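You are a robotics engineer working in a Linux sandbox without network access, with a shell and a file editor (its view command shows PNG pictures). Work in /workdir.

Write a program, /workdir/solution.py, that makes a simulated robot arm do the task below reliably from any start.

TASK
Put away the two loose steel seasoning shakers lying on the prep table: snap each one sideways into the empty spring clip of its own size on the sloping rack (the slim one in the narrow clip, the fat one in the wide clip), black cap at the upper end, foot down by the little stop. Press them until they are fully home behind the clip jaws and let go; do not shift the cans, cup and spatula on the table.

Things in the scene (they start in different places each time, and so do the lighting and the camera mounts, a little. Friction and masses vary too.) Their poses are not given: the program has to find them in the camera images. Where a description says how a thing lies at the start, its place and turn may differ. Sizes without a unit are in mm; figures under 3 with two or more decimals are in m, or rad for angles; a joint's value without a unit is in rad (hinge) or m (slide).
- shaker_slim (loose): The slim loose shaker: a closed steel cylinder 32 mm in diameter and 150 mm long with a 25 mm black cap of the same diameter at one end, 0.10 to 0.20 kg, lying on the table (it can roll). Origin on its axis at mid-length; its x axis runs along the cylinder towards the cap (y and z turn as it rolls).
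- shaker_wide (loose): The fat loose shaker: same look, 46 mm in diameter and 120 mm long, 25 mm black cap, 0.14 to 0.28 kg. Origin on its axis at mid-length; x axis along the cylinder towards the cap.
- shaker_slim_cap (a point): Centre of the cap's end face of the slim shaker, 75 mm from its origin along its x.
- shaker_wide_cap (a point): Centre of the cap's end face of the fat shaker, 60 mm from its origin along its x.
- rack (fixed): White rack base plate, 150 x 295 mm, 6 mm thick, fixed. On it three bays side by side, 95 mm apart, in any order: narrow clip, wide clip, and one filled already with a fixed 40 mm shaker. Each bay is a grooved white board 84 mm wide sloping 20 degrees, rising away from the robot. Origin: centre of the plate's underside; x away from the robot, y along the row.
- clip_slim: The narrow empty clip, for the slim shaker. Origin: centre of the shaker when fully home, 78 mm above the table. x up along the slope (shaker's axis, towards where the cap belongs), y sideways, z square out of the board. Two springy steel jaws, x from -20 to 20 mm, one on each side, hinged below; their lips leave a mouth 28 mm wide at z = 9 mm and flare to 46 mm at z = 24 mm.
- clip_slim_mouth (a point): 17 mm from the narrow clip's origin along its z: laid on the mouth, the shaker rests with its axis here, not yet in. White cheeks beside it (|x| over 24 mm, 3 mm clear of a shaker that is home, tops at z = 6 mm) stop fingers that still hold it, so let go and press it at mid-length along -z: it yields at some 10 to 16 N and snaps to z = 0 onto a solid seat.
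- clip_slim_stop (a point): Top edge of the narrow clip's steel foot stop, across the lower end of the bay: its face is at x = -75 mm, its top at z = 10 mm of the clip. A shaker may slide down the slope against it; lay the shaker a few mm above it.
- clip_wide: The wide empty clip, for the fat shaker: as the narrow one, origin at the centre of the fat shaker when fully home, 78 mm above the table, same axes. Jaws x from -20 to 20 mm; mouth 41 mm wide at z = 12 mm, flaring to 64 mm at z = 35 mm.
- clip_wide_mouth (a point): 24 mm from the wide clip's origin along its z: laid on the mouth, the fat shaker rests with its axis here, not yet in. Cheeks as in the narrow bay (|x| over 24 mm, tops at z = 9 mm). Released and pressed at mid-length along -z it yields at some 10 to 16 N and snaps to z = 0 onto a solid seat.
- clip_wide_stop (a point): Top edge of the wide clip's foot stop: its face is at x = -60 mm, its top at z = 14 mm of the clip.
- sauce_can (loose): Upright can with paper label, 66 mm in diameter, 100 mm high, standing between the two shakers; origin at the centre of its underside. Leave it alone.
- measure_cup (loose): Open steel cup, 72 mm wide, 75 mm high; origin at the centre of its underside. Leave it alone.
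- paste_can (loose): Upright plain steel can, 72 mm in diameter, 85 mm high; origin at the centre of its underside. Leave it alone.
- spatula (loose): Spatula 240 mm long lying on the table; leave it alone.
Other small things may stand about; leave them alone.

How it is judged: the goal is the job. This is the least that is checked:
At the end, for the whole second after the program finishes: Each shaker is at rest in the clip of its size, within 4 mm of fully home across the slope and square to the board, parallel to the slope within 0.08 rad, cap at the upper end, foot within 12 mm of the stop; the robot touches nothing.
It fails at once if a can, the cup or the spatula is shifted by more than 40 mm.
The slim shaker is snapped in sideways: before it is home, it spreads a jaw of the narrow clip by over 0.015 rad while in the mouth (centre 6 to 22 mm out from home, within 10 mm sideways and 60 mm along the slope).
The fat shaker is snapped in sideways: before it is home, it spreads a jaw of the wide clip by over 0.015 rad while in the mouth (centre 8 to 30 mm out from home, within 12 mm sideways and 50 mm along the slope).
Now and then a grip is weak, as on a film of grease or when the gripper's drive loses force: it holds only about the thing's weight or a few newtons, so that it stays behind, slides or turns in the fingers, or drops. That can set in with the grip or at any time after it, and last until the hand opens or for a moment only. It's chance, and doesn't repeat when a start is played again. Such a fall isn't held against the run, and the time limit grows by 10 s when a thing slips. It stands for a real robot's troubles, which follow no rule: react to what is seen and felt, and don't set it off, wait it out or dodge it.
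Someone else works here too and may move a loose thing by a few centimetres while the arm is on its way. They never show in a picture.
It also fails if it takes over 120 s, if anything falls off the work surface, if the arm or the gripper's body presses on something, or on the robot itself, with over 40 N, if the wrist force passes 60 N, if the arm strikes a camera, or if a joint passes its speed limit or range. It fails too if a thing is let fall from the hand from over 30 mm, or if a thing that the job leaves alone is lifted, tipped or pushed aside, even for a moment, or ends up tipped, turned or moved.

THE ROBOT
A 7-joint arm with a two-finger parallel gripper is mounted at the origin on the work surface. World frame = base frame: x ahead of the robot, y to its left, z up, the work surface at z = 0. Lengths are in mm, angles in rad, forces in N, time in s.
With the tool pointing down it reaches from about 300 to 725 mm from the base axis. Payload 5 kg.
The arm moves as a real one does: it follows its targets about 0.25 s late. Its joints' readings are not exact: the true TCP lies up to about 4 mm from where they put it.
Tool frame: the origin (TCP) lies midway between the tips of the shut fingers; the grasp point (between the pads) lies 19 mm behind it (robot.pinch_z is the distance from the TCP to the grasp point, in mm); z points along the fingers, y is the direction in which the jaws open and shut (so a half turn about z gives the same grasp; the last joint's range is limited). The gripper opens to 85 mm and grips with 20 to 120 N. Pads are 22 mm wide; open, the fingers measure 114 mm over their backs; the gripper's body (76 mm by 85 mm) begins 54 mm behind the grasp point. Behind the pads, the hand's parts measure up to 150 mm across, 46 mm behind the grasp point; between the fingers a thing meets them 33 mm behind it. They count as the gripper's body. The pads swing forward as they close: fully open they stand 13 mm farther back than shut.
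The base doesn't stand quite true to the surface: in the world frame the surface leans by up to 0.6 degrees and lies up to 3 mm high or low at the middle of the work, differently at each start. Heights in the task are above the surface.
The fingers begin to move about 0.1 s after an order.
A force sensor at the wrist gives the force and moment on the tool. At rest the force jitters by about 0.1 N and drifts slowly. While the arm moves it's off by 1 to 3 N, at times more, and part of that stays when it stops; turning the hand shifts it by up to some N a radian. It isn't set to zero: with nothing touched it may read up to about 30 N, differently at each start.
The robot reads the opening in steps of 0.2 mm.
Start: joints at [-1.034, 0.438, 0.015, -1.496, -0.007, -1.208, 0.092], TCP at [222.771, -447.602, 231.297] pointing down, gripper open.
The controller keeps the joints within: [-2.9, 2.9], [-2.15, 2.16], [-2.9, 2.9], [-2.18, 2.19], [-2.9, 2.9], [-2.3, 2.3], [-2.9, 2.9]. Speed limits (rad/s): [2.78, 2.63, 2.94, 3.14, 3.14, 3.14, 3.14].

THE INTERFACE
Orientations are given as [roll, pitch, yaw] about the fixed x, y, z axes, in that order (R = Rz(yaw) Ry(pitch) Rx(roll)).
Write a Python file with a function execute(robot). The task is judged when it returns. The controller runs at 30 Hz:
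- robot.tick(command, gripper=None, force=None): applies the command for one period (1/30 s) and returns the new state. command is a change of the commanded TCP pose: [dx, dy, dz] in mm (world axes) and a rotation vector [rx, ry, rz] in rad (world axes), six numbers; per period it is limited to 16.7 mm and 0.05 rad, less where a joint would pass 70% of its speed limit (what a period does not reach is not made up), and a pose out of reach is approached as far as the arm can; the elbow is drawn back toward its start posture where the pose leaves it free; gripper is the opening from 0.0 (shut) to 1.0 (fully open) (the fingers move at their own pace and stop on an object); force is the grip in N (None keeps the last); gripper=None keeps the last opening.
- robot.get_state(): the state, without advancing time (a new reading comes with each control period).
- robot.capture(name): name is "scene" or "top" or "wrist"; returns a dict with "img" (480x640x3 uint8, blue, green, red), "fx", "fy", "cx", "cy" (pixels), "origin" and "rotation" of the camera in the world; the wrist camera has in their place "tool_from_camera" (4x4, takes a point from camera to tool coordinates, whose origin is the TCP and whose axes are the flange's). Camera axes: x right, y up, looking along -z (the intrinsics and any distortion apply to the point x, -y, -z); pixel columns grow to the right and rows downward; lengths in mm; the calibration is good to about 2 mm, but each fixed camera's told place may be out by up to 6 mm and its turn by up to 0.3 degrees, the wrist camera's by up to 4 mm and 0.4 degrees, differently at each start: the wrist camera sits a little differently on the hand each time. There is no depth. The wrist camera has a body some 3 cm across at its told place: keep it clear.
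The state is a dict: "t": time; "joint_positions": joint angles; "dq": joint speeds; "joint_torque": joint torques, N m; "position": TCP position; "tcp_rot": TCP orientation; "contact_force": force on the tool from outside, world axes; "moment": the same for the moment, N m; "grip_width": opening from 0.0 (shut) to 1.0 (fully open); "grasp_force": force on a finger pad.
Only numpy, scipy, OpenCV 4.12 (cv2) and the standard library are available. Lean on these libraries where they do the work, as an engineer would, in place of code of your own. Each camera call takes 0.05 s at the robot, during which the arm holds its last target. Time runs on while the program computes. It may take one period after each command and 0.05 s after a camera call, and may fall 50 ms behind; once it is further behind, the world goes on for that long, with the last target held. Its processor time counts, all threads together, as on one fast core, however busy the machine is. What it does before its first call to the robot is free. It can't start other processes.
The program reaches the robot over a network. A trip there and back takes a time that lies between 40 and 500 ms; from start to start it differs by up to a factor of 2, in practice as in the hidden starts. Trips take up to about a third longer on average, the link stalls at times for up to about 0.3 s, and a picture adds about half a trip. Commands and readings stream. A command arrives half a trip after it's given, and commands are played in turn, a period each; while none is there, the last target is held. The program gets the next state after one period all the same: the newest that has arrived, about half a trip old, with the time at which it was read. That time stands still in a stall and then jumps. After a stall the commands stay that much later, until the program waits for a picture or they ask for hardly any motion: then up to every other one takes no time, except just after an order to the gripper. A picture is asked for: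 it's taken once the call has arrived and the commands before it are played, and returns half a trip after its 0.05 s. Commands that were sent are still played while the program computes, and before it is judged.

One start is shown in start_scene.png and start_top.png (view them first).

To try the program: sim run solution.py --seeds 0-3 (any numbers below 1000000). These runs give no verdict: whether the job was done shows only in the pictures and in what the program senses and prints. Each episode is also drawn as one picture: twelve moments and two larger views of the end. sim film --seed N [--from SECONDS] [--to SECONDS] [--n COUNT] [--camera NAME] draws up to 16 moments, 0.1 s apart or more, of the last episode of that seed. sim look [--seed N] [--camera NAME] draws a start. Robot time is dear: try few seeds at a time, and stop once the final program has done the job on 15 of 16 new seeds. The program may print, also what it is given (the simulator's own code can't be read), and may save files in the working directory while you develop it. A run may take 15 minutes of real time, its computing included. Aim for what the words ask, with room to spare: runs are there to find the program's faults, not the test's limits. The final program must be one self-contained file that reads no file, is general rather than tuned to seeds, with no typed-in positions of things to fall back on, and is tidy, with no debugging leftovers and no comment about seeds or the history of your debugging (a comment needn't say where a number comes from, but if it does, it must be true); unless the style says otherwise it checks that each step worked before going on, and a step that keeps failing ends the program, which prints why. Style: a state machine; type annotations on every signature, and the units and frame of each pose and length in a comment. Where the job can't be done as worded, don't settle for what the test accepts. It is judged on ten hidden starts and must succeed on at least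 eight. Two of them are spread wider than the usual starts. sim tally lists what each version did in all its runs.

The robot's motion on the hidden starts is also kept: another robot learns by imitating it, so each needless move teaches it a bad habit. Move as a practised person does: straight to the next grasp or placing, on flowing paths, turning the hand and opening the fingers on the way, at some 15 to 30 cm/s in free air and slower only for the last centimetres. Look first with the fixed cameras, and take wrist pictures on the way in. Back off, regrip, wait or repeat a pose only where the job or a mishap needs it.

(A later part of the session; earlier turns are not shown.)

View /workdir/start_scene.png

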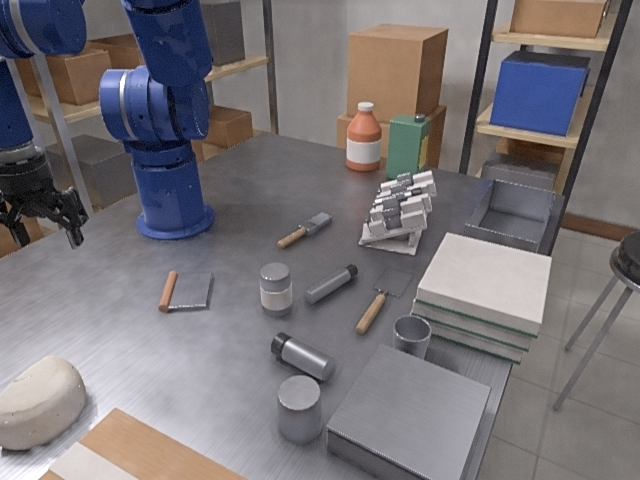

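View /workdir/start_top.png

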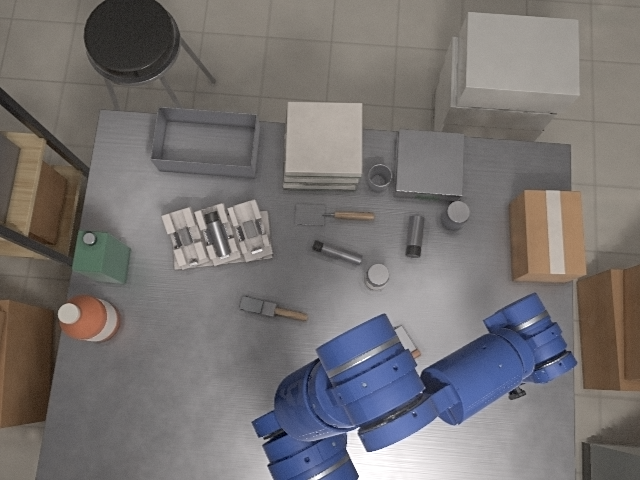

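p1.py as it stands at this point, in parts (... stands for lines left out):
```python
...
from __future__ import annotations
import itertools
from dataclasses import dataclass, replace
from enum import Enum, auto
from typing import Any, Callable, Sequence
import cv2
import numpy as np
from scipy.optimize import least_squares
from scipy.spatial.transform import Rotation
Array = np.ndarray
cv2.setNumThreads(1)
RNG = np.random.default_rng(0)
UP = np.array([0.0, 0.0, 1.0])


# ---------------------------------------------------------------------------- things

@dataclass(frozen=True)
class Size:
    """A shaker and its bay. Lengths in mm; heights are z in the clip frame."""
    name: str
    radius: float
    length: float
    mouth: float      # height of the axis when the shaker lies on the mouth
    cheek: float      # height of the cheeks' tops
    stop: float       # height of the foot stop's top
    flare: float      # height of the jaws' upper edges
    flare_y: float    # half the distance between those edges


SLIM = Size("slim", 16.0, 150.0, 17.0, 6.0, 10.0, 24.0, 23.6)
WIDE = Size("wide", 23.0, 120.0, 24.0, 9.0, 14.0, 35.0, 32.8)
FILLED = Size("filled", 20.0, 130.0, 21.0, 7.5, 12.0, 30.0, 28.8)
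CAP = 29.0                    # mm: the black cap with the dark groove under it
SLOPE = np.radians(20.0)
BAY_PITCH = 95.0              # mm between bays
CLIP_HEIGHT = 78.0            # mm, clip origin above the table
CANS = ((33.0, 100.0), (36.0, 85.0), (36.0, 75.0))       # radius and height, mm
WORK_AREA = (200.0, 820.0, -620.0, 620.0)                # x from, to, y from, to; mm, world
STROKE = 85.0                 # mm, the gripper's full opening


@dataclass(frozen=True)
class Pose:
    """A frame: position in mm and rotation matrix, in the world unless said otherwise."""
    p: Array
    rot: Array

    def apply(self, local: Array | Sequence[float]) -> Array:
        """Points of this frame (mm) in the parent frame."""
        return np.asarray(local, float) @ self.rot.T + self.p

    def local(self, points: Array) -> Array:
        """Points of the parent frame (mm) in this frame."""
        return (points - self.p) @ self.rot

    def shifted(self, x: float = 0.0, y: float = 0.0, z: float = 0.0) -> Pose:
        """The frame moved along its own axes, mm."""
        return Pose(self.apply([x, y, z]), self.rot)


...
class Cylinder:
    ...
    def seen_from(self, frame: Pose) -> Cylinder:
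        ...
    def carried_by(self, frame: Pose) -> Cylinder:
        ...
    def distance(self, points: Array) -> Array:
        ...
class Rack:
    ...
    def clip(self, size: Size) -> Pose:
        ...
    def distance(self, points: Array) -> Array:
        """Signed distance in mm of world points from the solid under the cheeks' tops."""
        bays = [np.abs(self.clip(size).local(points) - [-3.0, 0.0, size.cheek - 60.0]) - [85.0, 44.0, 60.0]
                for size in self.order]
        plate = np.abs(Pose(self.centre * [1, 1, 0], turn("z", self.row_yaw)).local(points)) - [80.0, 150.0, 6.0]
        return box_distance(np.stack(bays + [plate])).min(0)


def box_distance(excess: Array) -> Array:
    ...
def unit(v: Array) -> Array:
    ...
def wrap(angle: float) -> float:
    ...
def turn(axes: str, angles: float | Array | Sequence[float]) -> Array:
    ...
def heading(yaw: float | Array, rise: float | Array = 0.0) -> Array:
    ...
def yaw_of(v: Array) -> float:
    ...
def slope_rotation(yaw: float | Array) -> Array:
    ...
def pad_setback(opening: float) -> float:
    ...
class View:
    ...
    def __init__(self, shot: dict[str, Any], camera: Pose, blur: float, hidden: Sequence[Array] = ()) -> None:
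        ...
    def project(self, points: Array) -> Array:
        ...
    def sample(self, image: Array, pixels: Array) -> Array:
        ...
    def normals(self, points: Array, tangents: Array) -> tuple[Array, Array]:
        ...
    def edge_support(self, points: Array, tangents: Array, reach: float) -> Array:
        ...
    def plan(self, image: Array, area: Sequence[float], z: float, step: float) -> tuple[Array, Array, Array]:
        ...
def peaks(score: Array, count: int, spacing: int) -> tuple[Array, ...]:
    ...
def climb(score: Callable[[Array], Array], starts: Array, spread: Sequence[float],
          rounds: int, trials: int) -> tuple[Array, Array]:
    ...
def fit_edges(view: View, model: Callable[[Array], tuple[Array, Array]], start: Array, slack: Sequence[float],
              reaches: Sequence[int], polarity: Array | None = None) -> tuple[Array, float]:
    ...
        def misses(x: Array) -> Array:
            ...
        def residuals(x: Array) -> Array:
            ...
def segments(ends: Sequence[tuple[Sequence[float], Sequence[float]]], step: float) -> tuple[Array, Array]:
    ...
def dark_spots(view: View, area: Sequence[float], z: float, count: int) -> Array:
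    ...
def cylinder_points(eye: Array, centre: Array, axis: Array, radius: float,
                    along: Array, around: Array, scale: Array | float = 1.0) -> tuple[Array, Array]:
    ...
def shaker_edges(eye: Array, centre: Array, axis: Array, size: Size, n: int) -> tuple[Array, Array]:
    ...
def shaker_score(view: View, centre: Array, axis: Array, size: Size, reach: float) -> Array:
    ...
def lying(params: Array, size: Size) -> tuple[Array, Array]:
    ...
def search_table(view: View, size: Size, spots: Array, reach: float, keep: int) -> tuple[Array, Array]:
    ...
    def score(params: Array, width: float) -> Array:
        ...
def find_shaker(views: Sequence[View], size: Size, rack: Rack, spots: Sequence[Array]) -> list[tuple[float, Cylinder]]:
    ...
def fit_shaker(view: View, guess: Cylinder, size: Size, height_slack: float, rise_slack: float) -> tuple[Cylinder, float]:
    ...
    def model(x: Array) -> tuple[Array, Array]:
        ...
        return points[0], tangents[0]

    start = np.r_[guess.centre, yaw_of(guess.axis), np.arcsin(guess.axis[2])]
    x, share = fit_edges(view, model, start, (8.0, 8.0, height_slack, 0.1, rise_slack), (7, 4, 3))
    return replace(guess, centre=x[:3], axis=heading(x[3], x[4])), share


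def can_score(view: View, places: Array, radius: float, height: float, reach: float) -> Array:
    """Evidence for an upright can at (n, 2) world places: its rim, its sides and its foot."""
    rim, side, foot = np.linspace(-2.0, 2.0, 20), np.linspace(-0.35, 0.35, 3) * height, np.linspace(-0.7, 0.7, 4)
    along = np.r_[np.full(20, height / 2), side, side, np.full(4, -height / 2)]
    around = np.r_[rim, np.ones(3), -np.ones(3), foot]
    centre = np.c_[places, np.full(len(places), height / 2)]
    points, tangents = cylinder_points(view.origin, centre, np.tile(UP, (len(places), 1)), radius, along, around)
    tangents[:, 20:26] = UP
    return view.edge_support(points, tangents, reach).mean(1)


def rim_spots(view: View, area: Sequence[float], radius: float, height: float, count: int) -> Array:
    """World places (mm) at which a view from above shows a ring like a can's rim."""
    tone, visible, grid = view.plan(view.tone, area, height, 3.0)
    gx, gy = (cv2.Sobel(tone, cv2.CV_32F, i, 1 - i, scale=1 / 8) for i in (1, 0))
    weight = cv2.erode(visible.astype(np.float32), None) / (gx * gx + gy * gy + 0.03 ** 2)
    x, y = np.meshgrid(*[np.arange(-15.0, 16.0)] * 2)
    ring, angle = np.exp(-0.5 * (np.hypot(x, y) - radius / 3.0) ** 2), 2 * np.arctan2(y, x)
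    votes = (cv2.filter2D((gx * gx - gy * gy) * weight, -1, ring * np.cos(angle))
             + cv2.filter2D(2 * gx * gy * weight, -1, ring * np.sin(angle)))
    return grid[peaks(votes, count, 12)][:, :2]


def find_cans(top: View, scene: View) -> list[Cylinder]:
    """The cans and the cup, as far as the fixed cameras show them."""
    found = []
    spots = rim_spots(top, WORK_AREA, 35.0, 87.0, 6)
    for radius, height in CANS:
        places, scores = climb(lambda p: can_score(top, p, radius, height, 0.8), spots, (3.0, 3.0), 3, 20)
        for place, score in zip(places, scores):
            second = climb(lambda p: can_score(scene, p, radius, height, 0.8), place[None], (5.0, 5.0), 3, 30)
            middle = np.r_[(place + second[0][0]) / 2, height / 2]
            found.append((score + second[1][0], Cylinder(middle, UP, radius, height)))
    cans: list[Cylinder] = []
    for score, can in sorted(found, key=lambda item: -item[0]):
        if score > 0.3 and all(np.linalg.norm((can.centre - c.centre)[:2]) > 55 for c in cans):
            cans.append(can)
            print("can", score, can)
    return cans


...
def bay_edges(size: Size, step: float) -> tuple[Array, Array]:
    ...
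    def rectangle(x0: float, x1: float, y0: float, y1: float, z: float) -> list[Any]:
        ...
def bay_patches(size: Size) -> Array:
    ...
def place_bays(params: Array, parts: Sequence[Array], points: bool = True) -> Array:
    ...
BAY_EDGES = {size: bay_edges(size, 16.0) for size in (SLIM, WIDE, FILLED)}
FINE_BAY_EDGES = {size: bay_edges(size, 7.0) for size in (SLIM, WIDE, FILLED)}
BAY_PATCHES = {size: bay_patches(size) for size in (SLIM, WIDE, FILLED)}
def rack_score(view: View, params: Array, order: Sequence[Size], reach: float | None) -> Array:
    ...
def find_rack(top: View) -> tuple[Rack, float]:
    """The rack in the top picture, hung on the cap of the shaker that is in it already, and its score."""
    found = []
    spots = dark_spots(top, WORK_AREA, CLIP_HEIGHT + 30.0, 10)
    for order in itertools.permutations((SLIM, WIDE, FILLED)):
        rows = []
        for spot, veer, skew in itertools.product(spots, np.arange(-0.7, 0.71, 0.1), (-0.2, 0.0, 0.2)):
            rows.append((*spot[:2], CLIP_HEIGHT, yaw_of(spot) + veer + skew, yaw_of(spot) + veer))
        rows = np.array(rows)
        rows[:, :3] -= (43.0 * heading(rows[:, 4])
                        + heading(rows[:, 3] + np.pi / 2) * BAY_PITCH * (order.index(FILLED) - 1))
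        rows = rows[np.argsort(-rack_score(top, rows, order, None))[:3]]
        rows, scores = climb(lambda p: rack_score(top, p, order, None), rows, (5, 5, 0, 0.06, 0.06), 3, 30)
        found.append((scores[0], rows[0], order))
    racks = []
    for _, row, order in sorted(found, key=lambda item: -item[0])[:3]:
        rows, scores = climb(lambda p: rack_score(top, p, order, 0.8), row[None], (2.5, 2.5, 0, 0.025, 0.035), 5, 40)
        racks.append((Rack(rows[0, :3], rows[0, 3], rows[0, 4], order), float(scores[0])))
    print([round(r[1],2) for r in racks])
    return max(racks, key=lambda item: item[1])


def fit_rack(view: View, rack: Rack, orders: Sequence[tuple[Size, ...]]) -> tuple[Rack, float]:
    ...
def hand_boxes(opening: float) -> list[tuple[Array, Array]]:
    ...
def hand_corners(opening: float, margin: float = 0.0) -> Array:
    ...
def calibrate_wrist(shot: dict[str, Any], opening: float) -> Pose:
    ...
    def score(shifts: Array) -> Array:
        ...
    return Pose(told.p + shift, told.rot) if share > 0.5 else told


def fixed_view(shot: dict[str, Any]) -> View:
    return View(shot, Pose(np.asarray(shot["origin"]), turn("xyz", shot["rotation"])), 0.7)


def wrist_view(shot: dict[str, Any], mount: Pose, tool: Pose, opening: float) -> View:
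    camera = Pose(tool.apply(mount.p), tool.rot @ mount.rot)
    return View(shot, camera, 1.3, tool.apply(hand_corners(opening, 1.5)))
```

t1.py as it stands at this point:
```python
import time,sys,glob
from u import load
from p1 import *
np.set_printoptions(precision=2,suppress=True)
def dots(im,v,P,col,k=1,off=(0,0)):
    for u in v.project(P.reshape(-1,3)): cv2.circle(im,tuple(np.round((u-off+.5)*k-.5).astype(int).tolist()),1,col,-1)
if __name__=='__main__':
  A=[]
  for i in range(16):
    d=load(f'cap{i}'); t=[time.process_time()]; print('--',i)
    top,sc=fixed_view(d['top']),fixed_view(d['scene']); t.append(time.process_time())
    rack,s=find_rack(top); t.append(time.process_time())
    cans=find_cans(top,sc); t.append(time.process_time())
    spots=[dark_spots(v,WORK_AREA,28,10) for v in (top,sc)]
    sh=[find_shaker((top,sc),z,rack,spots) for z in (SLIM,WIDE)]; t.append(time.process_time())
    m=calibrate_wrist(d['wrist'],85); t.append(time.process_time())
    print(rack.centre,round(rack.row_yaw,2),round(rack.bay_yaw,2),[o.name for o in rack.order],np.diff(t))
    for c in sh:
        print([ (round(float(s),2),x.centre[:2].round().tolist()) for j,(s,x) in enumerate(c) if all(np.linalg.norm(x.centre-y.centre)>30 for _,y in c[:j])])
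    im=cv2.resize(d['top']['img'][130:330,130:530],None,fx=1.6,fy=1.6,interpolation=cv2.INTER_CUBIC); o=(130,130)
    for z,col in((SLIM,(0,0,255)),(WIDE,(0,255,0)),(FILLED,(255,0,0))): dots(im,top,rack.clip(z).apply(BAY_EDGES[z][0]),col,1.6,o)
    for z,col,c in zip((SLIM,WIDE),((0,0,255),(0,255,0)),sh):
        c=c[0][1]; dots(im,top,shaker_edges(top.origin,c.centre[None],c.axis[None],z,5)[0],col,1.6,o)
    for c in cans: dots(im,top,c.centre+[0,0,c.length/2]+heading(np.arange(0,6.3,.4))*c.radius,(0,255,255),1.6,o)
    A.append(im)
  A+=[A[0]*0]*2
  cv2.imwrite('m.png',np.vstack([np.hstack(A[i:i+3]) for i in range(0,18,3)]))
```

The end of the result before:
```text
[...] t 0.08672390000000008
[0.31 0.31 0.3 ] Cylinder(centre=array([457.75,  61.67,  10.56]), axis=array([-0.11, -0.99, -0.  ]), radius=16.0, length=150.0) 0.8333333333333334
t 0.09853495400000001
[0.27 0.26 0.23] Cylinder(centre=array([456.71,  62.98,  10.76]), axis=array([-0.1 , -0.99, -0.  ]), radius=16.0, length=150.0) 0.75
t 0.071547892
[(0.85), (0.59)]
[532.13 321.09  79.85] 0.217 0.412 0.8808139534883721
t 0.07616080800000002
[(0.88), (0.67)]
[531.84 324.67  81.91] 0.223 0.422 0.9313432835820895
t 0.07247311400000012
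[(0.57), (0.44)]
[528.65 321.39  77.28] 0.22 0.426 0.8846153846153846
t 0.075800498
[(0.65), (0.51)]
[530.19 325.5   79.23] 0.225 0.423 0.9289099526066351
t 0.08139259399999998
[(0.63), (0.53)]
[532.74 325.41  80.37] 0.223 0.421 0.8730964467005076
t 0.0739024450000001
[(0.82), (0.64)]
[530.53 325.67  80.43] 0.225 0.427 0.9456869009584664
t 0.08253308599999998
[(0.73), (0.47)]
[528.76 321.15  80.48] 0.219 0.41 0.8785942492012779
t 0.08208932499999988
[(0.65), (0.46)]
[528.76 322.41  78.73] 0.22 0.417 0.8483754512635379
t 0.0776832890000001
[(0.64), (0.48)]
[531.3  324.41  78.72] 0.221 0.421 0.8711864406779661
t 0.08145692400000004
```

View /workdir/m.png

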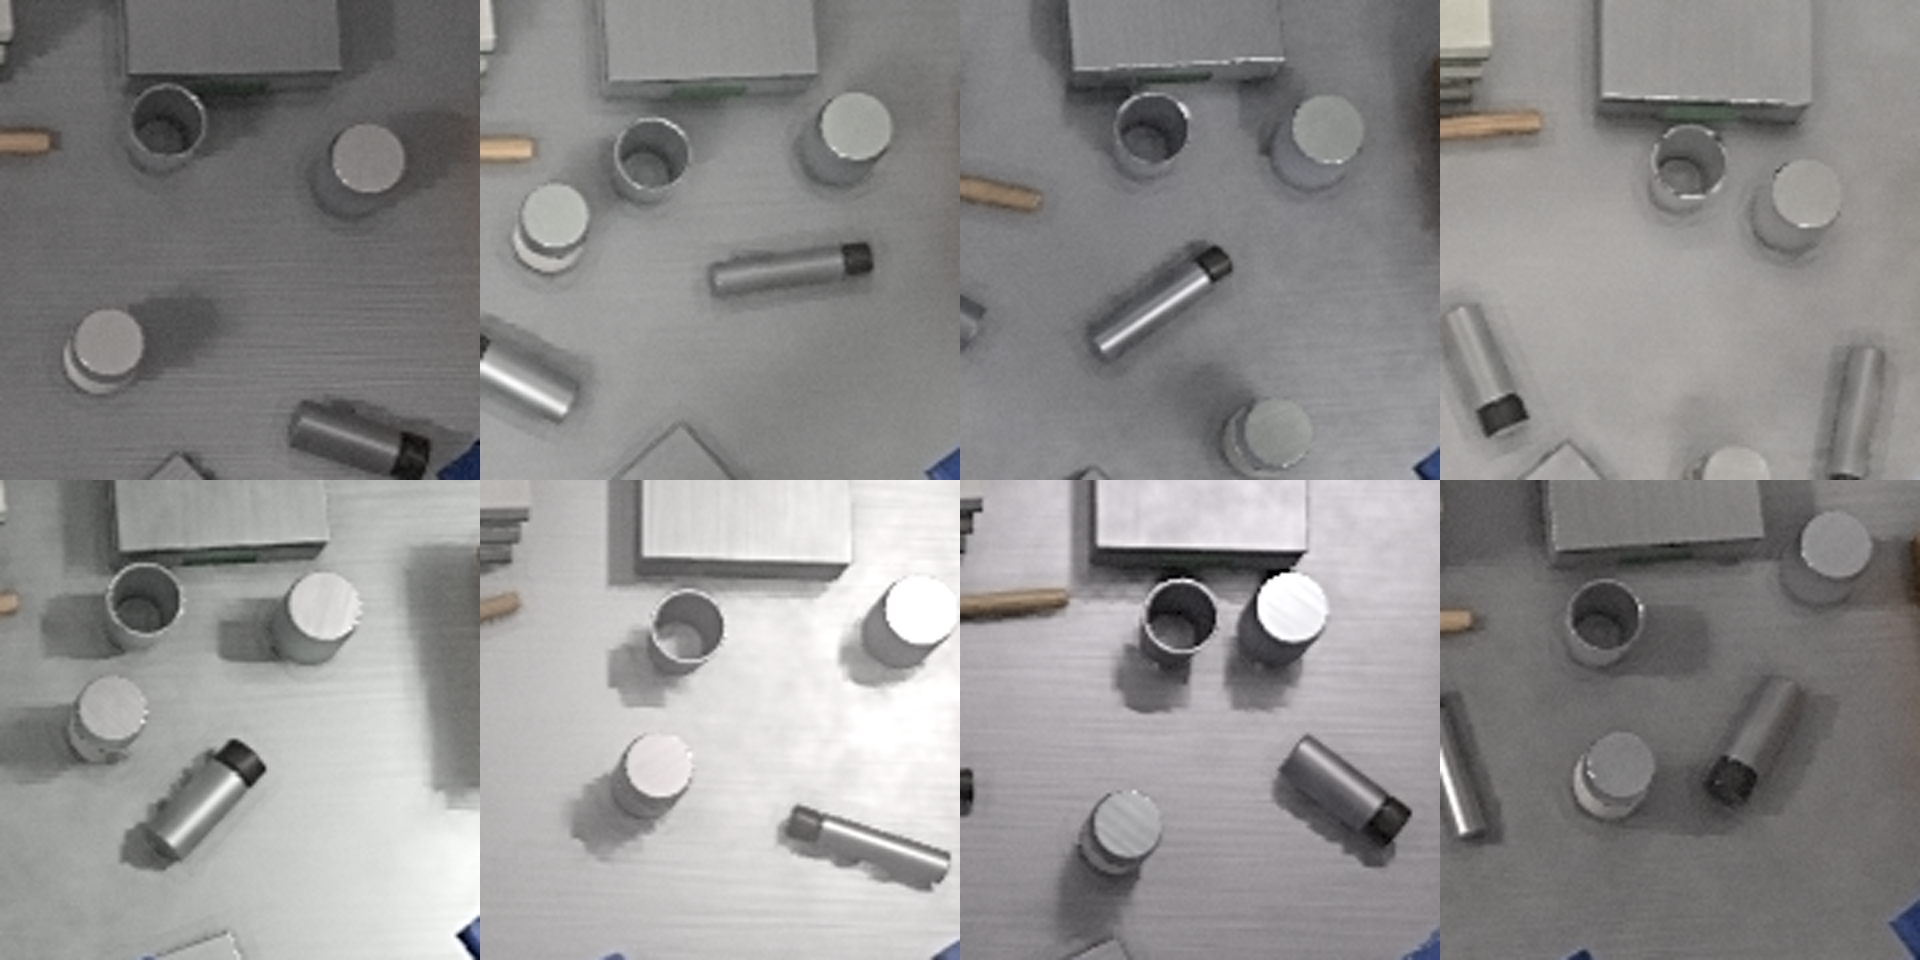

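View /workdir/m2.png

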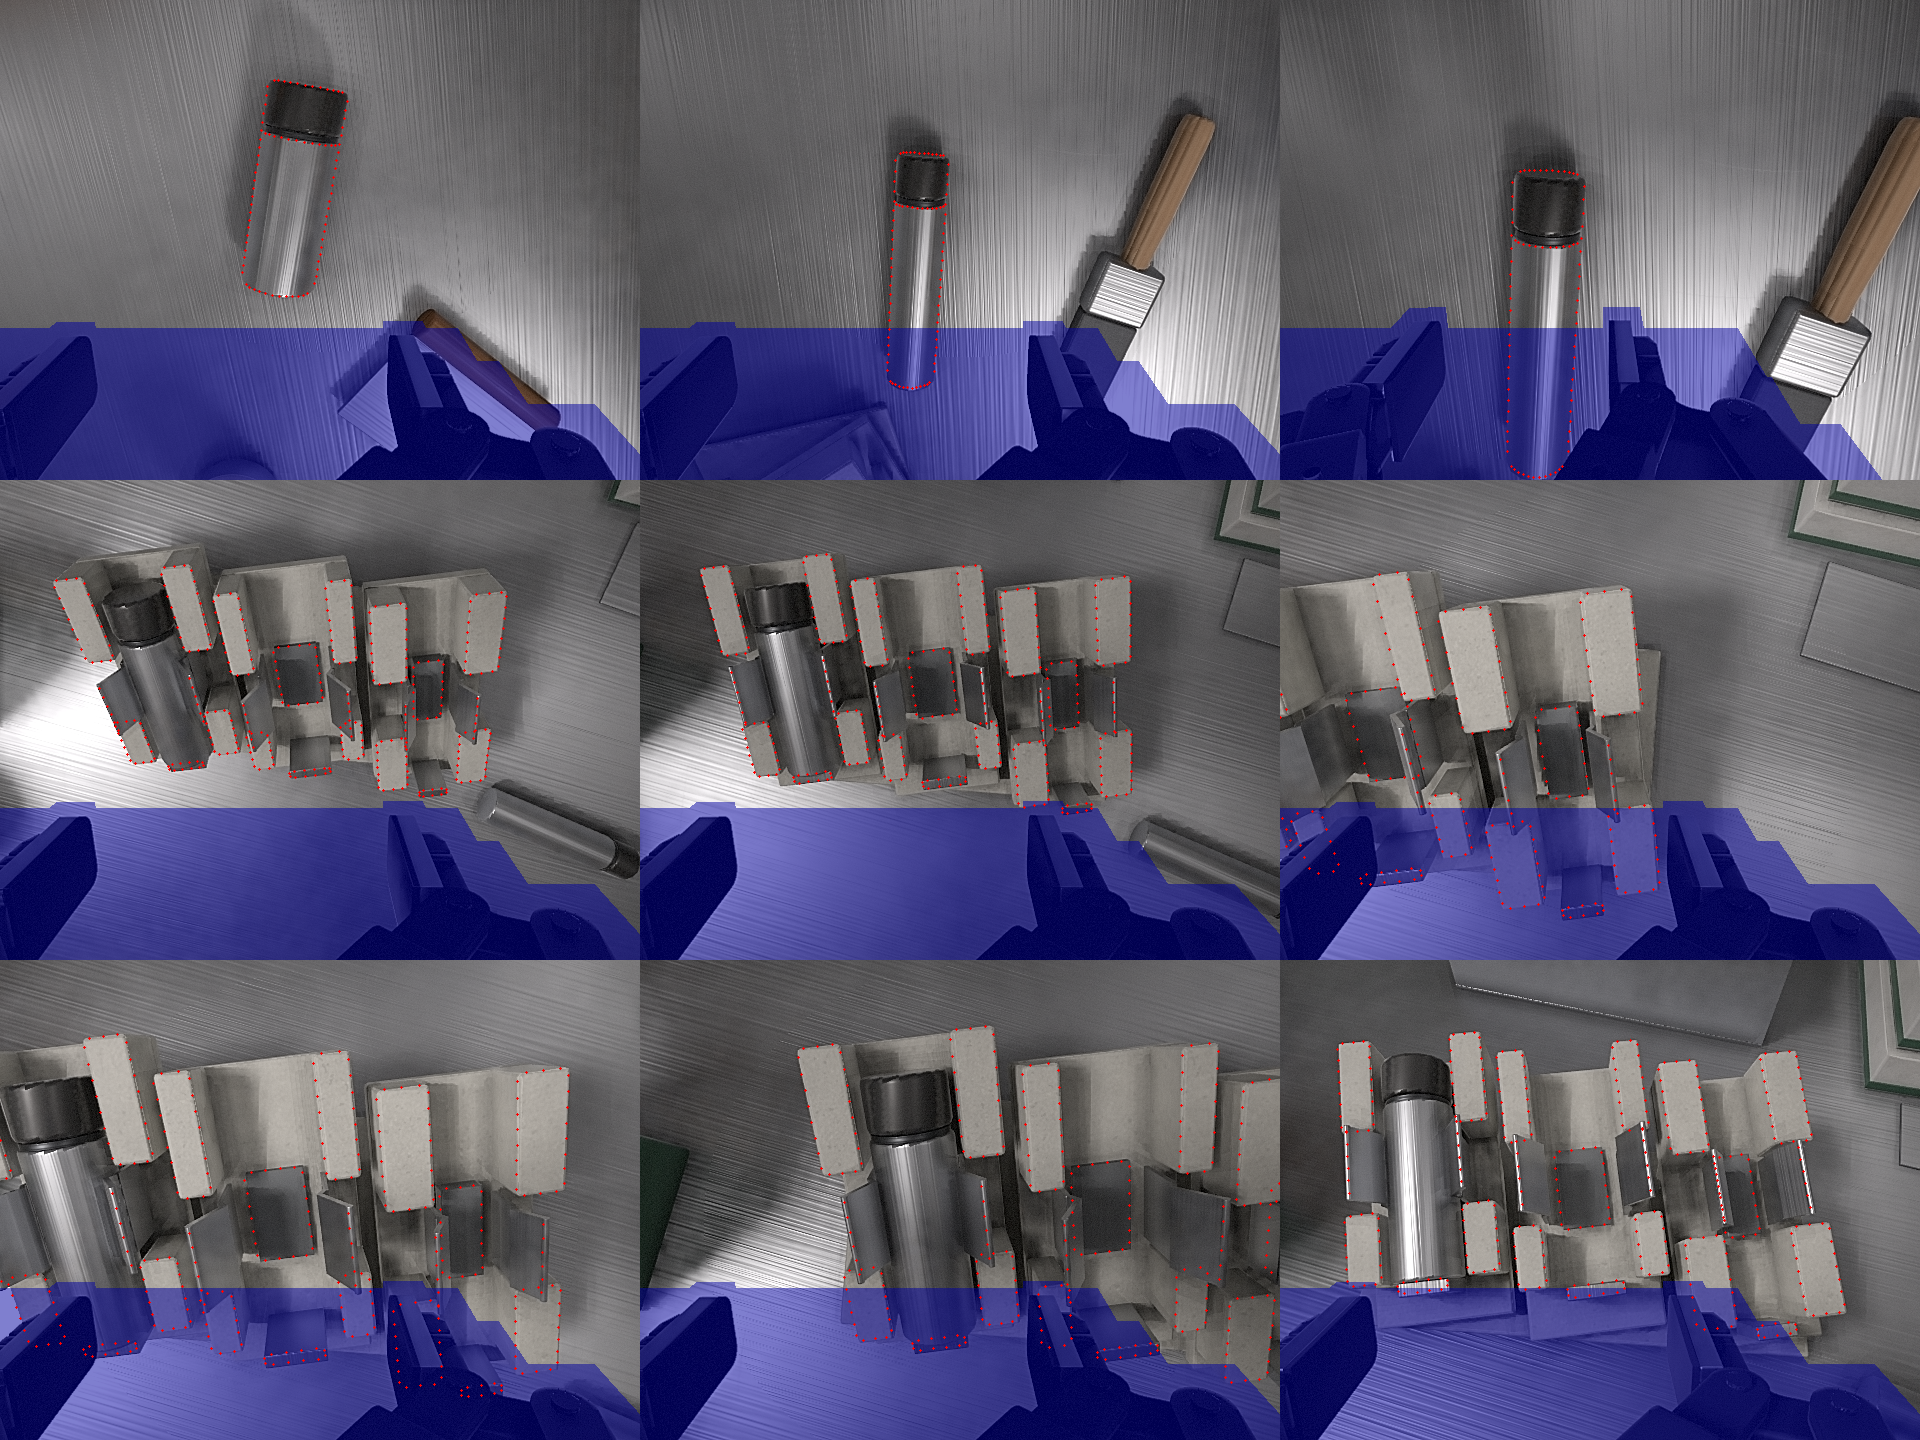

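```bash
cd /workdir; python3 - <<'E'
s=open('p1.py').read()
def rep(a,b):
    global s
    assert a in s,a
    s=s.replace(a,b)
rep('CANS = ((33.0, 100.0), (36.0, 85.0), (36.0, 75.0))       # radius and height, mm','CANS = ((33.0, 100.0, 30.0), (36.0, 85.0, 32.5), (36.0, 75.0, 34.5))   # radius, height, radius of the rim; mm')
a=s.index('def can_score'); b=s.index('def rim_spots')
s=s[:a]+'''def can_score(view: View, places: Array, kind: tuple[float, float, float], reach: float) -> Array:
    """Evidence for an upright can of a kind in CANS at (n, 2) world places: its rim, sides and foot."""
    radius, height, rim = kind
    side = np.linspace(-0.35, 0.35, 3) * height
    along = np.r_[np.full(20, height / 2), side, side, np.full(4, -height / 2)]
    around = np.r_[np.linspace(-2.2, 2.2, 20), np.ones(3), -np.ones(3), np.linspace(-0.7, 0.7, 4)]
    centre = np.c_[places, np.full(len(places), height / 2)]
    points, tangents = cylinder_points(view.origin, centre, np.tile(UP, (len(places), 1)), radius, along, around,
                                       np.r_[np.full(20, rim / radius), np.ones(10)])
    tangents[:, 20:26] = UP
    return view.edge_support(points, tangents, reach).mean(1)


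'''+s[b:]
a=s.index('def find_cans'); b=s.index('# ------',a)
s=s[:a]+'''def find_cans(top: View, scene: View, rack: Rack) -> list[Can]:
    """The two cans and the cup, as far as the fixed cameras show them."""
    found = []
    spots = rim_spots(top, WORK_AREA, 32.0, 87.0, 24)
    spots = spots[rack.distance(np.c_[spots, np.full(len(spots), 30.0)]) > 25.0][:12]
    for kind in CANS:
        places, scores = climb(lambda p: can_score(top, p, kind, 0.8), spots, (3.0, 3.0), 3, 20)
        for place, score in zip(places[:6], scores):
            other, second = climb(lambda p: can_score(scene, p, kind, 0.8), place[None], (7.0, 7.0), 4, 50)
            found.append((score + second[0], (place + other[0]) / 2, kind))
    cans: list[Can] = []
    for score, place, kind in sorted(found, key=lambda item: -item[0]):
        if score > 0.3 and len(cans) < len(CANS) and all(np.linalg.norm(place - c.place) > 60 for c in cans):
            cans.append(Can(place, kind))
            print("can", round(score,2), place, kind)
    return cans


def refind_can(view: View, can: Can) -> Can:
    """A can's place according to a wrist picture; unchanged if it does not show there."""
    grid = can.place + np.array(list(itertools.product(np.arange(-48.0, 49.0, 4.0), repeat=2)))
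    grid = grid[np.argsort(-can_score(view, grid, can.kind, 4.0))[:3]]
    places, scores = climb(lambda p: can_score(view, p, can.kind, 2.0), grid, (2.0, 2.0), 3, 20)
    needed = 0.06 if np.linalg.norm(places[0] - can.place) < 15.0 else 0.14
    print("recan", can.place, places[0]-can.place, round(scores[0],2))
    return Can(places[0], can.kind) if scores[0] > needed else can


'''+s[b:]
rep('''@dataclass(frozen=True)
class Rack:''','''@dataclass(frozen=True)
class Can:
    """An upright can or cup: its place (x, y in mm, world) and its kind from CANS."""
    place: Array
    kind: tuple[float, float, float]

    def distance(self, points: Array) -> Array:
        """Signed distance in mm of world points from it, taken to be as large as any kind."""
        radius, height = np.max(CANS, 0)[:2]
        return Cylinder(np.r_[self.place, height / 2], UP, radius, height).distance(points)


@dataclass(frozen=True)
class Rack:''')
rep('''        """Signed distance in mm of world points from the solid under the cheeks' tops."""
        bays = [np.abs(self.clip(size).local(points) - [-3.0, 0.0, size.cheek - 60.0]) - [85.0, 44.0, 60.0]
                for size in self.order]
        plate = np.abs(Pose(self.centre * [1, 1, 0], turn("z", self.row_yaw)).local(points)) - [80.0, 150.0, 6.0]
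        return box_distance(np.stack(bays + [plate])).min(0)
''','''        """Signed distance in mm of world points from the plate, the bays with their jaws and the fixed shaker."""
        plate = Pose(self.centre * [1, 1, 0], turn("z", self.row_yaw))
        boxes = [np.abs(plate.local(points)) - [80.0, 150.0, 6.0]]
        for size in self.order:
            local = self.clip(size).local(points)
            boxes.append(np.abs(local - [-3.0, 0.0, size.cheek - 30.0]) - [85.0, 43.0, 30.0])
            boxes.append(np.abs(local) - [20.0, size.flare_y, size.flare])
            if size is FILLED:
                boxes.append(np.abs(local) - [size.length / 2, size.radius, size.radius])
        under = np.abs(plate.local(points)) - [75.0, 140.0, 45.0]
        return box_distance(np.stack(boxes + [under])).min(0)
''')
rep('''    return View(shot, camera, 1.3, tool.apply(hand_corners(opening, 1.5)))''','''    fingers = tool.apply(hand_corners(opening, 1.5)[:-1])
    return View(shot, camera, 1.3, [*fingers, *hidden])''')
rep("def wrist_view(shot: dict[str, Any], mount: Pose, tool: Pose, opening: float) -> View:","def wrist_view(shot: dict[str, Any], mount: Pose, tool: Pose, opening: float, hidden: Sequence[Array] = ()) -> View:")
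rep("(-0.2, 0.0, 0.2)","(-0.2, -0.05, 0.1)")
open('p1.py','w').write(s)
t=open('t1.py').read()
t=t.replace('find_cans(top,sc)','find_cans(top,sc,rack)').replace('c.centre+[0,0,c.length/2]+heading(np.arange(0,6.3,.4))*c.radius','np.r_[c.place,c.kind[1]]+heading(np.arange(0,6.3,.4))*c.kind[2]').replace('28,10)','28,20)')
open('t1.py','w').write(t)
E
OMP_NUM_THREADS=1 python3 t1.py | sed 's/np.float64//g' | grep -v wrist
```

```text
-- 0
[0.88, 0.74, 0.36]
can 0.86 [ 470.79 -166.07] (33.0, 100.0, 30.0)
can 0.8 [ 638.97 -410.78] (36.0, 85.0, 32.5)
can 0.73 [ 681.55 -239.97] (33.0, 100.0, 30.0)
[535.98 329.38  78.  ] 0.2 0.4 ['slim', 'wide', 'filled'] [0.02 0.08 0.05 0.18 0.02]
[(0.74, [393.0, -386.0]), (0.73, [467.0, 65.0]), (0.37, [686.0, -414.0]), (0.37, [526.0, 554.0])]
[(0.91, [394.0, -398.0]), (0.54, [459.0, 49.0]), (0.44, [429.0, 32.0])]
-- 1
[0.74, 0.6, 0.34]
can 0.76 [ 665.09 -247.39] (33.0, 100.0, 30.0)
can 0.71 [ 714.23 -457.47] (36.0, 85.0, 32.5)
can 0.71 [ 517.95 -236.06] (33.0, 100.0, 30.0)
[542.2  323.09  78.  ] 0.24 0.44 ['wide', 'slim', 'filled'] [0.02 0.07 0.05 0.17 0.02]
[(0.83, [555.0, -87.0]), (0.64, [659.0, -46.0]), (0.51, [589.0, -31.0])]
[(0.82, [547.0, -379.0]), (0.47, [654.0, -68.0])]
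-- 2
[0.81, 0.69, 0.56]
can 0.8 [ 590.81 -137.22] (33.0, 100.0, 30.0)
can 0.79 [ 669.38 -417.4 ] (36.0, 85.0, 32.5)
can 0.53 [ 654.08 -228.13] (36.0, 75.0, 34.5)
[584.69 261.08  78.  ] 0.58 0.78 ['filled', 'slim', 'wide'] [0.01 0.07 0.05 0.16 0.02]
[(1.02, [548.0, -353.0]), (0.69, [442.0, -95.0]), (0.48, [456.0, -6.0]), (0.47, [514.0, -419.0])]
[(0.46, [541.0, -52.0]), (0.38, [571.0, -394.0])]
-- 3
[0.79, 0.67, 0.39]
can 0.75 [ 695.73 -459.28] (36.0, 85.0, 32.5)
can 0.75 [ 475.46 -234.78] (33.0, 100.0, 30.0)
can 0.7 [ 659.29 -230.25] (36.0, 85.0, 32.5)
[442.82 264.48  78.  ] 0.42 0.64 ['filled', 'wide', 'slim'] [0.01 0.07 0.05 0.17 0.02]
[(0.94, [462.0, -389.0]), (0.64, [586.0, -124.0])]
[(0.77, [581.0, -127.0]), (0.58, [539.0, -45.0]), (0.31, [435.0, 551.0])]
-- 4
[0.84, 0.71, 0.57]
can 0.81 [ 434.79 -228.61] (33.0, 100.0, 30.0)
can 0.8 [ 667.44 -380.48] (36.0, 85.0, 32.5)
can 0.51 [ 668.76 -226.11] (33.0, 100.0, 30.0)
[534.27 321.24  78.  ] 0.23 0.41 ['slim', 'filled', 'wide'] [0.01 0.08 0.05 0.17 0.02]
[(0.96, [499.0, -357.0]), (0.44, [404.0, -373.0])]
[(0.76, [436.0, -52.0]), (0.63, [496.0, -126.0]), (0.6, [496.0, -371.0])]
-- 5
[0.84, 0.73, 0.56]
can 0.79 [ 446.01 -166.53] (33.0, 100.0, 30.0)
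can 0.65 [ 683.53 -482.77] (36.0, 85.0, 32.5)
can 0.47 [ 682.85 -383.49] (36.0, 85.0, 32.5)
[468.72 321.34  78.  ] 0.35 0.55 ['wide', 'filled', 'slim'] [0.01 0.08 0.05 0.18 0.02]
[(0.83, [604.0, 61.0]), (0.56, [414.0, -302.0])]
[(0.91, [419.0, -304.0]), (0.62, [430.0, -212.0]), (0.59, [601.0, 39.0]), (0.45, [563.0, 388.0]), (0.33, [358.0, 581.0])]
-- 6
[0.88, 0.74, 0.58]
can 0.92 [ 448.48 -193.01] (33.0, 100.0, 30.0)
can 0.74 [ 658.51 -402.95] (36.0, 85.0, 32.5)
can 0.65 [ 647.25 -229.83] (36.0, 85.0, 32.5)
[524.22 385.13  78.  ] 0.31 0.51 ['wide', 'filled', 'slim'] [0.01 0.08 0.05 0.17 0.02]
[(0.89, [494.0, -13.0]), (0.81, [606.0, 32.0]), (0.63, [528.0, 65.0])]
[(0.93, [371.0, -290.0]), (0.7, [404.0, -204.0]), (0.65, [593.0, 26.0]), (0.35, [635.0, -137.0])]
-- 7
[0.8, 0.64, 0.5]
can 0.79 [ 688.94 -467.5 ] (36.0, 85.0, 32.5)
can 0.79 [ 438.25 -174.47] (33.0, 100.0, 30.0)
can 0.66 [ 679.72 -249.81] (36.0, 85.0, 32.5)
[550.91 281.22  78.  ] 0.29 0.49 ['slim', 'filled', 'wide'] [0.01 0.08 0.05 0.16 0.02]
[(0.81, [540.0, 5.0]), (0.54, [486.0, -274.0])]
[(0.92, [484.0, -280.0])]
-- 8
[0.78, 0.67, 0.51]
can 0.67 [ 657.39 -429.85] (36.0, 85.0, 32.5)
can 0.57 [ 674.51 -274.61] (36.0, 85.0, 32.5)
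can 0.43 [ 383.01 -353.08] (33.0, 100.0, 30.0)
[506.67 228.3   78.  ] 0.51 0.71 ['slim', 'wide', 'filled'] [0.01 0.08 0.05 0.18 0.02]
[(0.78, [519.0, -271.0]), (0.76, [518.0, -57.0]), (0.36, [423.0, 541.0]), (0.33, [378.0, 490.0])]
[(1.01, [530.0, -48.0]), (0.67, [579.0, 32.0]), (0.41, [549.0, -294.0]), (0.31, [434.0, 509.0]), (0.24, [451.0, 475.0])]
-- 9
[0.82, 0.67, 0.37]
can 0.82 [ 655.71 -386.35] (36.0, 85.0, 32.5)
can 0.67 [ 565.32 -168.06] (33.0, 100.0, 30.0)
can 0.66 [ 673.14 -227.29] (36.0, 85.0, 32.5)
[575.76 330.83  78.  ] 0.51 0.7 ['wide', 'filled', 'slim'] [0.01 0.07 0.05 0.18 0.02]
[(1.0, [541.0, -294.0]), (0.82, [573.0, -9.0]), (0.64, [653.0, -11.0]), (0.56, [543.0, -46.0])]
[(1.12, [584.0, -13.0]), (0.49, [566.0, -73.0])]
-- 10
[0.82, 0.69, 0.58]
can 0.49 [ 365.79 -323.81] (33.0, 100.0, 30.0)
can 0.46 [ 662.42 -288.18] (36.0, 85.0, 32.5)
can 0.44 [ 631.01 -390.27] (36.0, 85.0, 32.5)
[481.49 308.84  78.  ] 0.22 0.41 ['wide', 'slim', 'filled'] [0.01 0.08 0.05 0.18 0.02]
[(0.96, [432.0, -450.0]), (0.65, [480.0, -100.0]), (0.61, [345.0, -491.0])]
[(0.93, [463.0, -97.0])]
-- 11
[0.85, 0.72, 0.57]
can 0.85 [ 676.44 -414.44] (36.0, 85.0, 32.5)
can 0.83 [ 523.33 -207.67] (33.0, 100.0, 30.0)
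can 0.63 [ 666.17 -271.73] (36.0, 85.0, 32.5)
[475.61 190.28  78.  ] 0.26 0.46 ['wide', 'slim', 'filled'] [0.01 0.07 0.05 0.17 0.02]
[(0.7, [540.0, -385.0]), (0.7, [450.0, -89.0]), (0.7, [637.0, -312.0])]
[(0.81, [562.0, -387.0]), (0.61, [635.0, -340.0])]
-- 12
[0.83, 0.71, 0.56]
can 0.75 [ 662.66 -379.44] (36.0, 85.0, 32.5)
can 0.68 [ 573.38 -178.55] (33.0, 100.0, 30.0)
can 0.59 [ 683.95 -221.96] (36.0, 85.0, 32.5)
[536.74 336.43  78.  ] 0.27 0.47 ['slim', 'filled', 'wide'] [0.01 0.07 0.05 0.18 0.02]
[(0.83, [573.0, 48.0]), (0.68, [489.0, -257.0]), (0.58, [598.0, 127.0]), (0.52, [513.0, 544.0])]
[(0.94, [502.0, -271.0]), (0.47, [357.0, -511.0]), (0.46, [241.0, -308.0]), (0.41, [462.0, 552.0])]
-- 13
[0.79, 0.66, 0.33]
can 0.84 [465.24 -58.79] (33.0, 100.0, 30.0)
can 0.7 [ 687.63 -429.13] (36.0, 85.0, 32.5)
can 0.66 [ 682.78 -184.31] (36.0, 85.0, 32.5)
[511.27 290.62  78.  ] 0.31 0.5 ['slim', 'wide', 'filled'] [0.01 0.07 0.05 0.18 0.02]
[(0.88, [421.0, -334.0]), (0.61, [450.0, -152.0]), (0.46, [424.0, 603.0]), (0.43, [439.0, -227.0]), (0.37, [380.0, -30.0])]
[(0.78, [455.0, -165.0]), (0.48, [512.0, -159.0]), (0.36, [229.0, -670.0])]
-- 14
[0.87, 0.71, 0.57]
can 0.62 [ 658.58 -247.06] (36.0, 85.0, 32.5)
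can 0.54 [ 679.56 -455.39] (36.0, 85.0, 32.5)
can 0.53 [ 523.86 -213.9 ] (33.0, 100.0, 30.0)
[525.3  394.72  78.  ] 0.22 0.42 ['slim', 'wide', 'filled'] [0.01 0.07 0.05 0.17 0.02]
[(0.9, [475.0, -422.0]), (0.54, [587.0, 483.0])]
[(0.83, [467.0, 88.0]), (0.58, [467.0, -394.0])]
-- 15
[0.87, 0.71, 0.59]
can 0.8 [ 667.16 -372.17] (36.0, 85.0, 32.5)
can 0.67 [ 661.76 -276.67] (36.0, 85.0, 32.5)
can 0.48 [ 460.24 -217.35] (33.0, 100.0, 30.0)
[560.06 240.2   78.  ] 0.54 0.75 ['filled', 'slim', 'wide'] [0.01 0.08 0.05 0.17 0.02]
[(0.63, [493.0, -13.0]), (0.39, [668.0, -323.0]), (0.37, [567.0, 385.0]), (0.31, [687.0, 181.0])]
[(0.81, [505.0, -426.0]), (0.46, [635.0, -267.0]), (0.46, [670.0, 242.0]), (0.37, [594.0, 348.0])]
```

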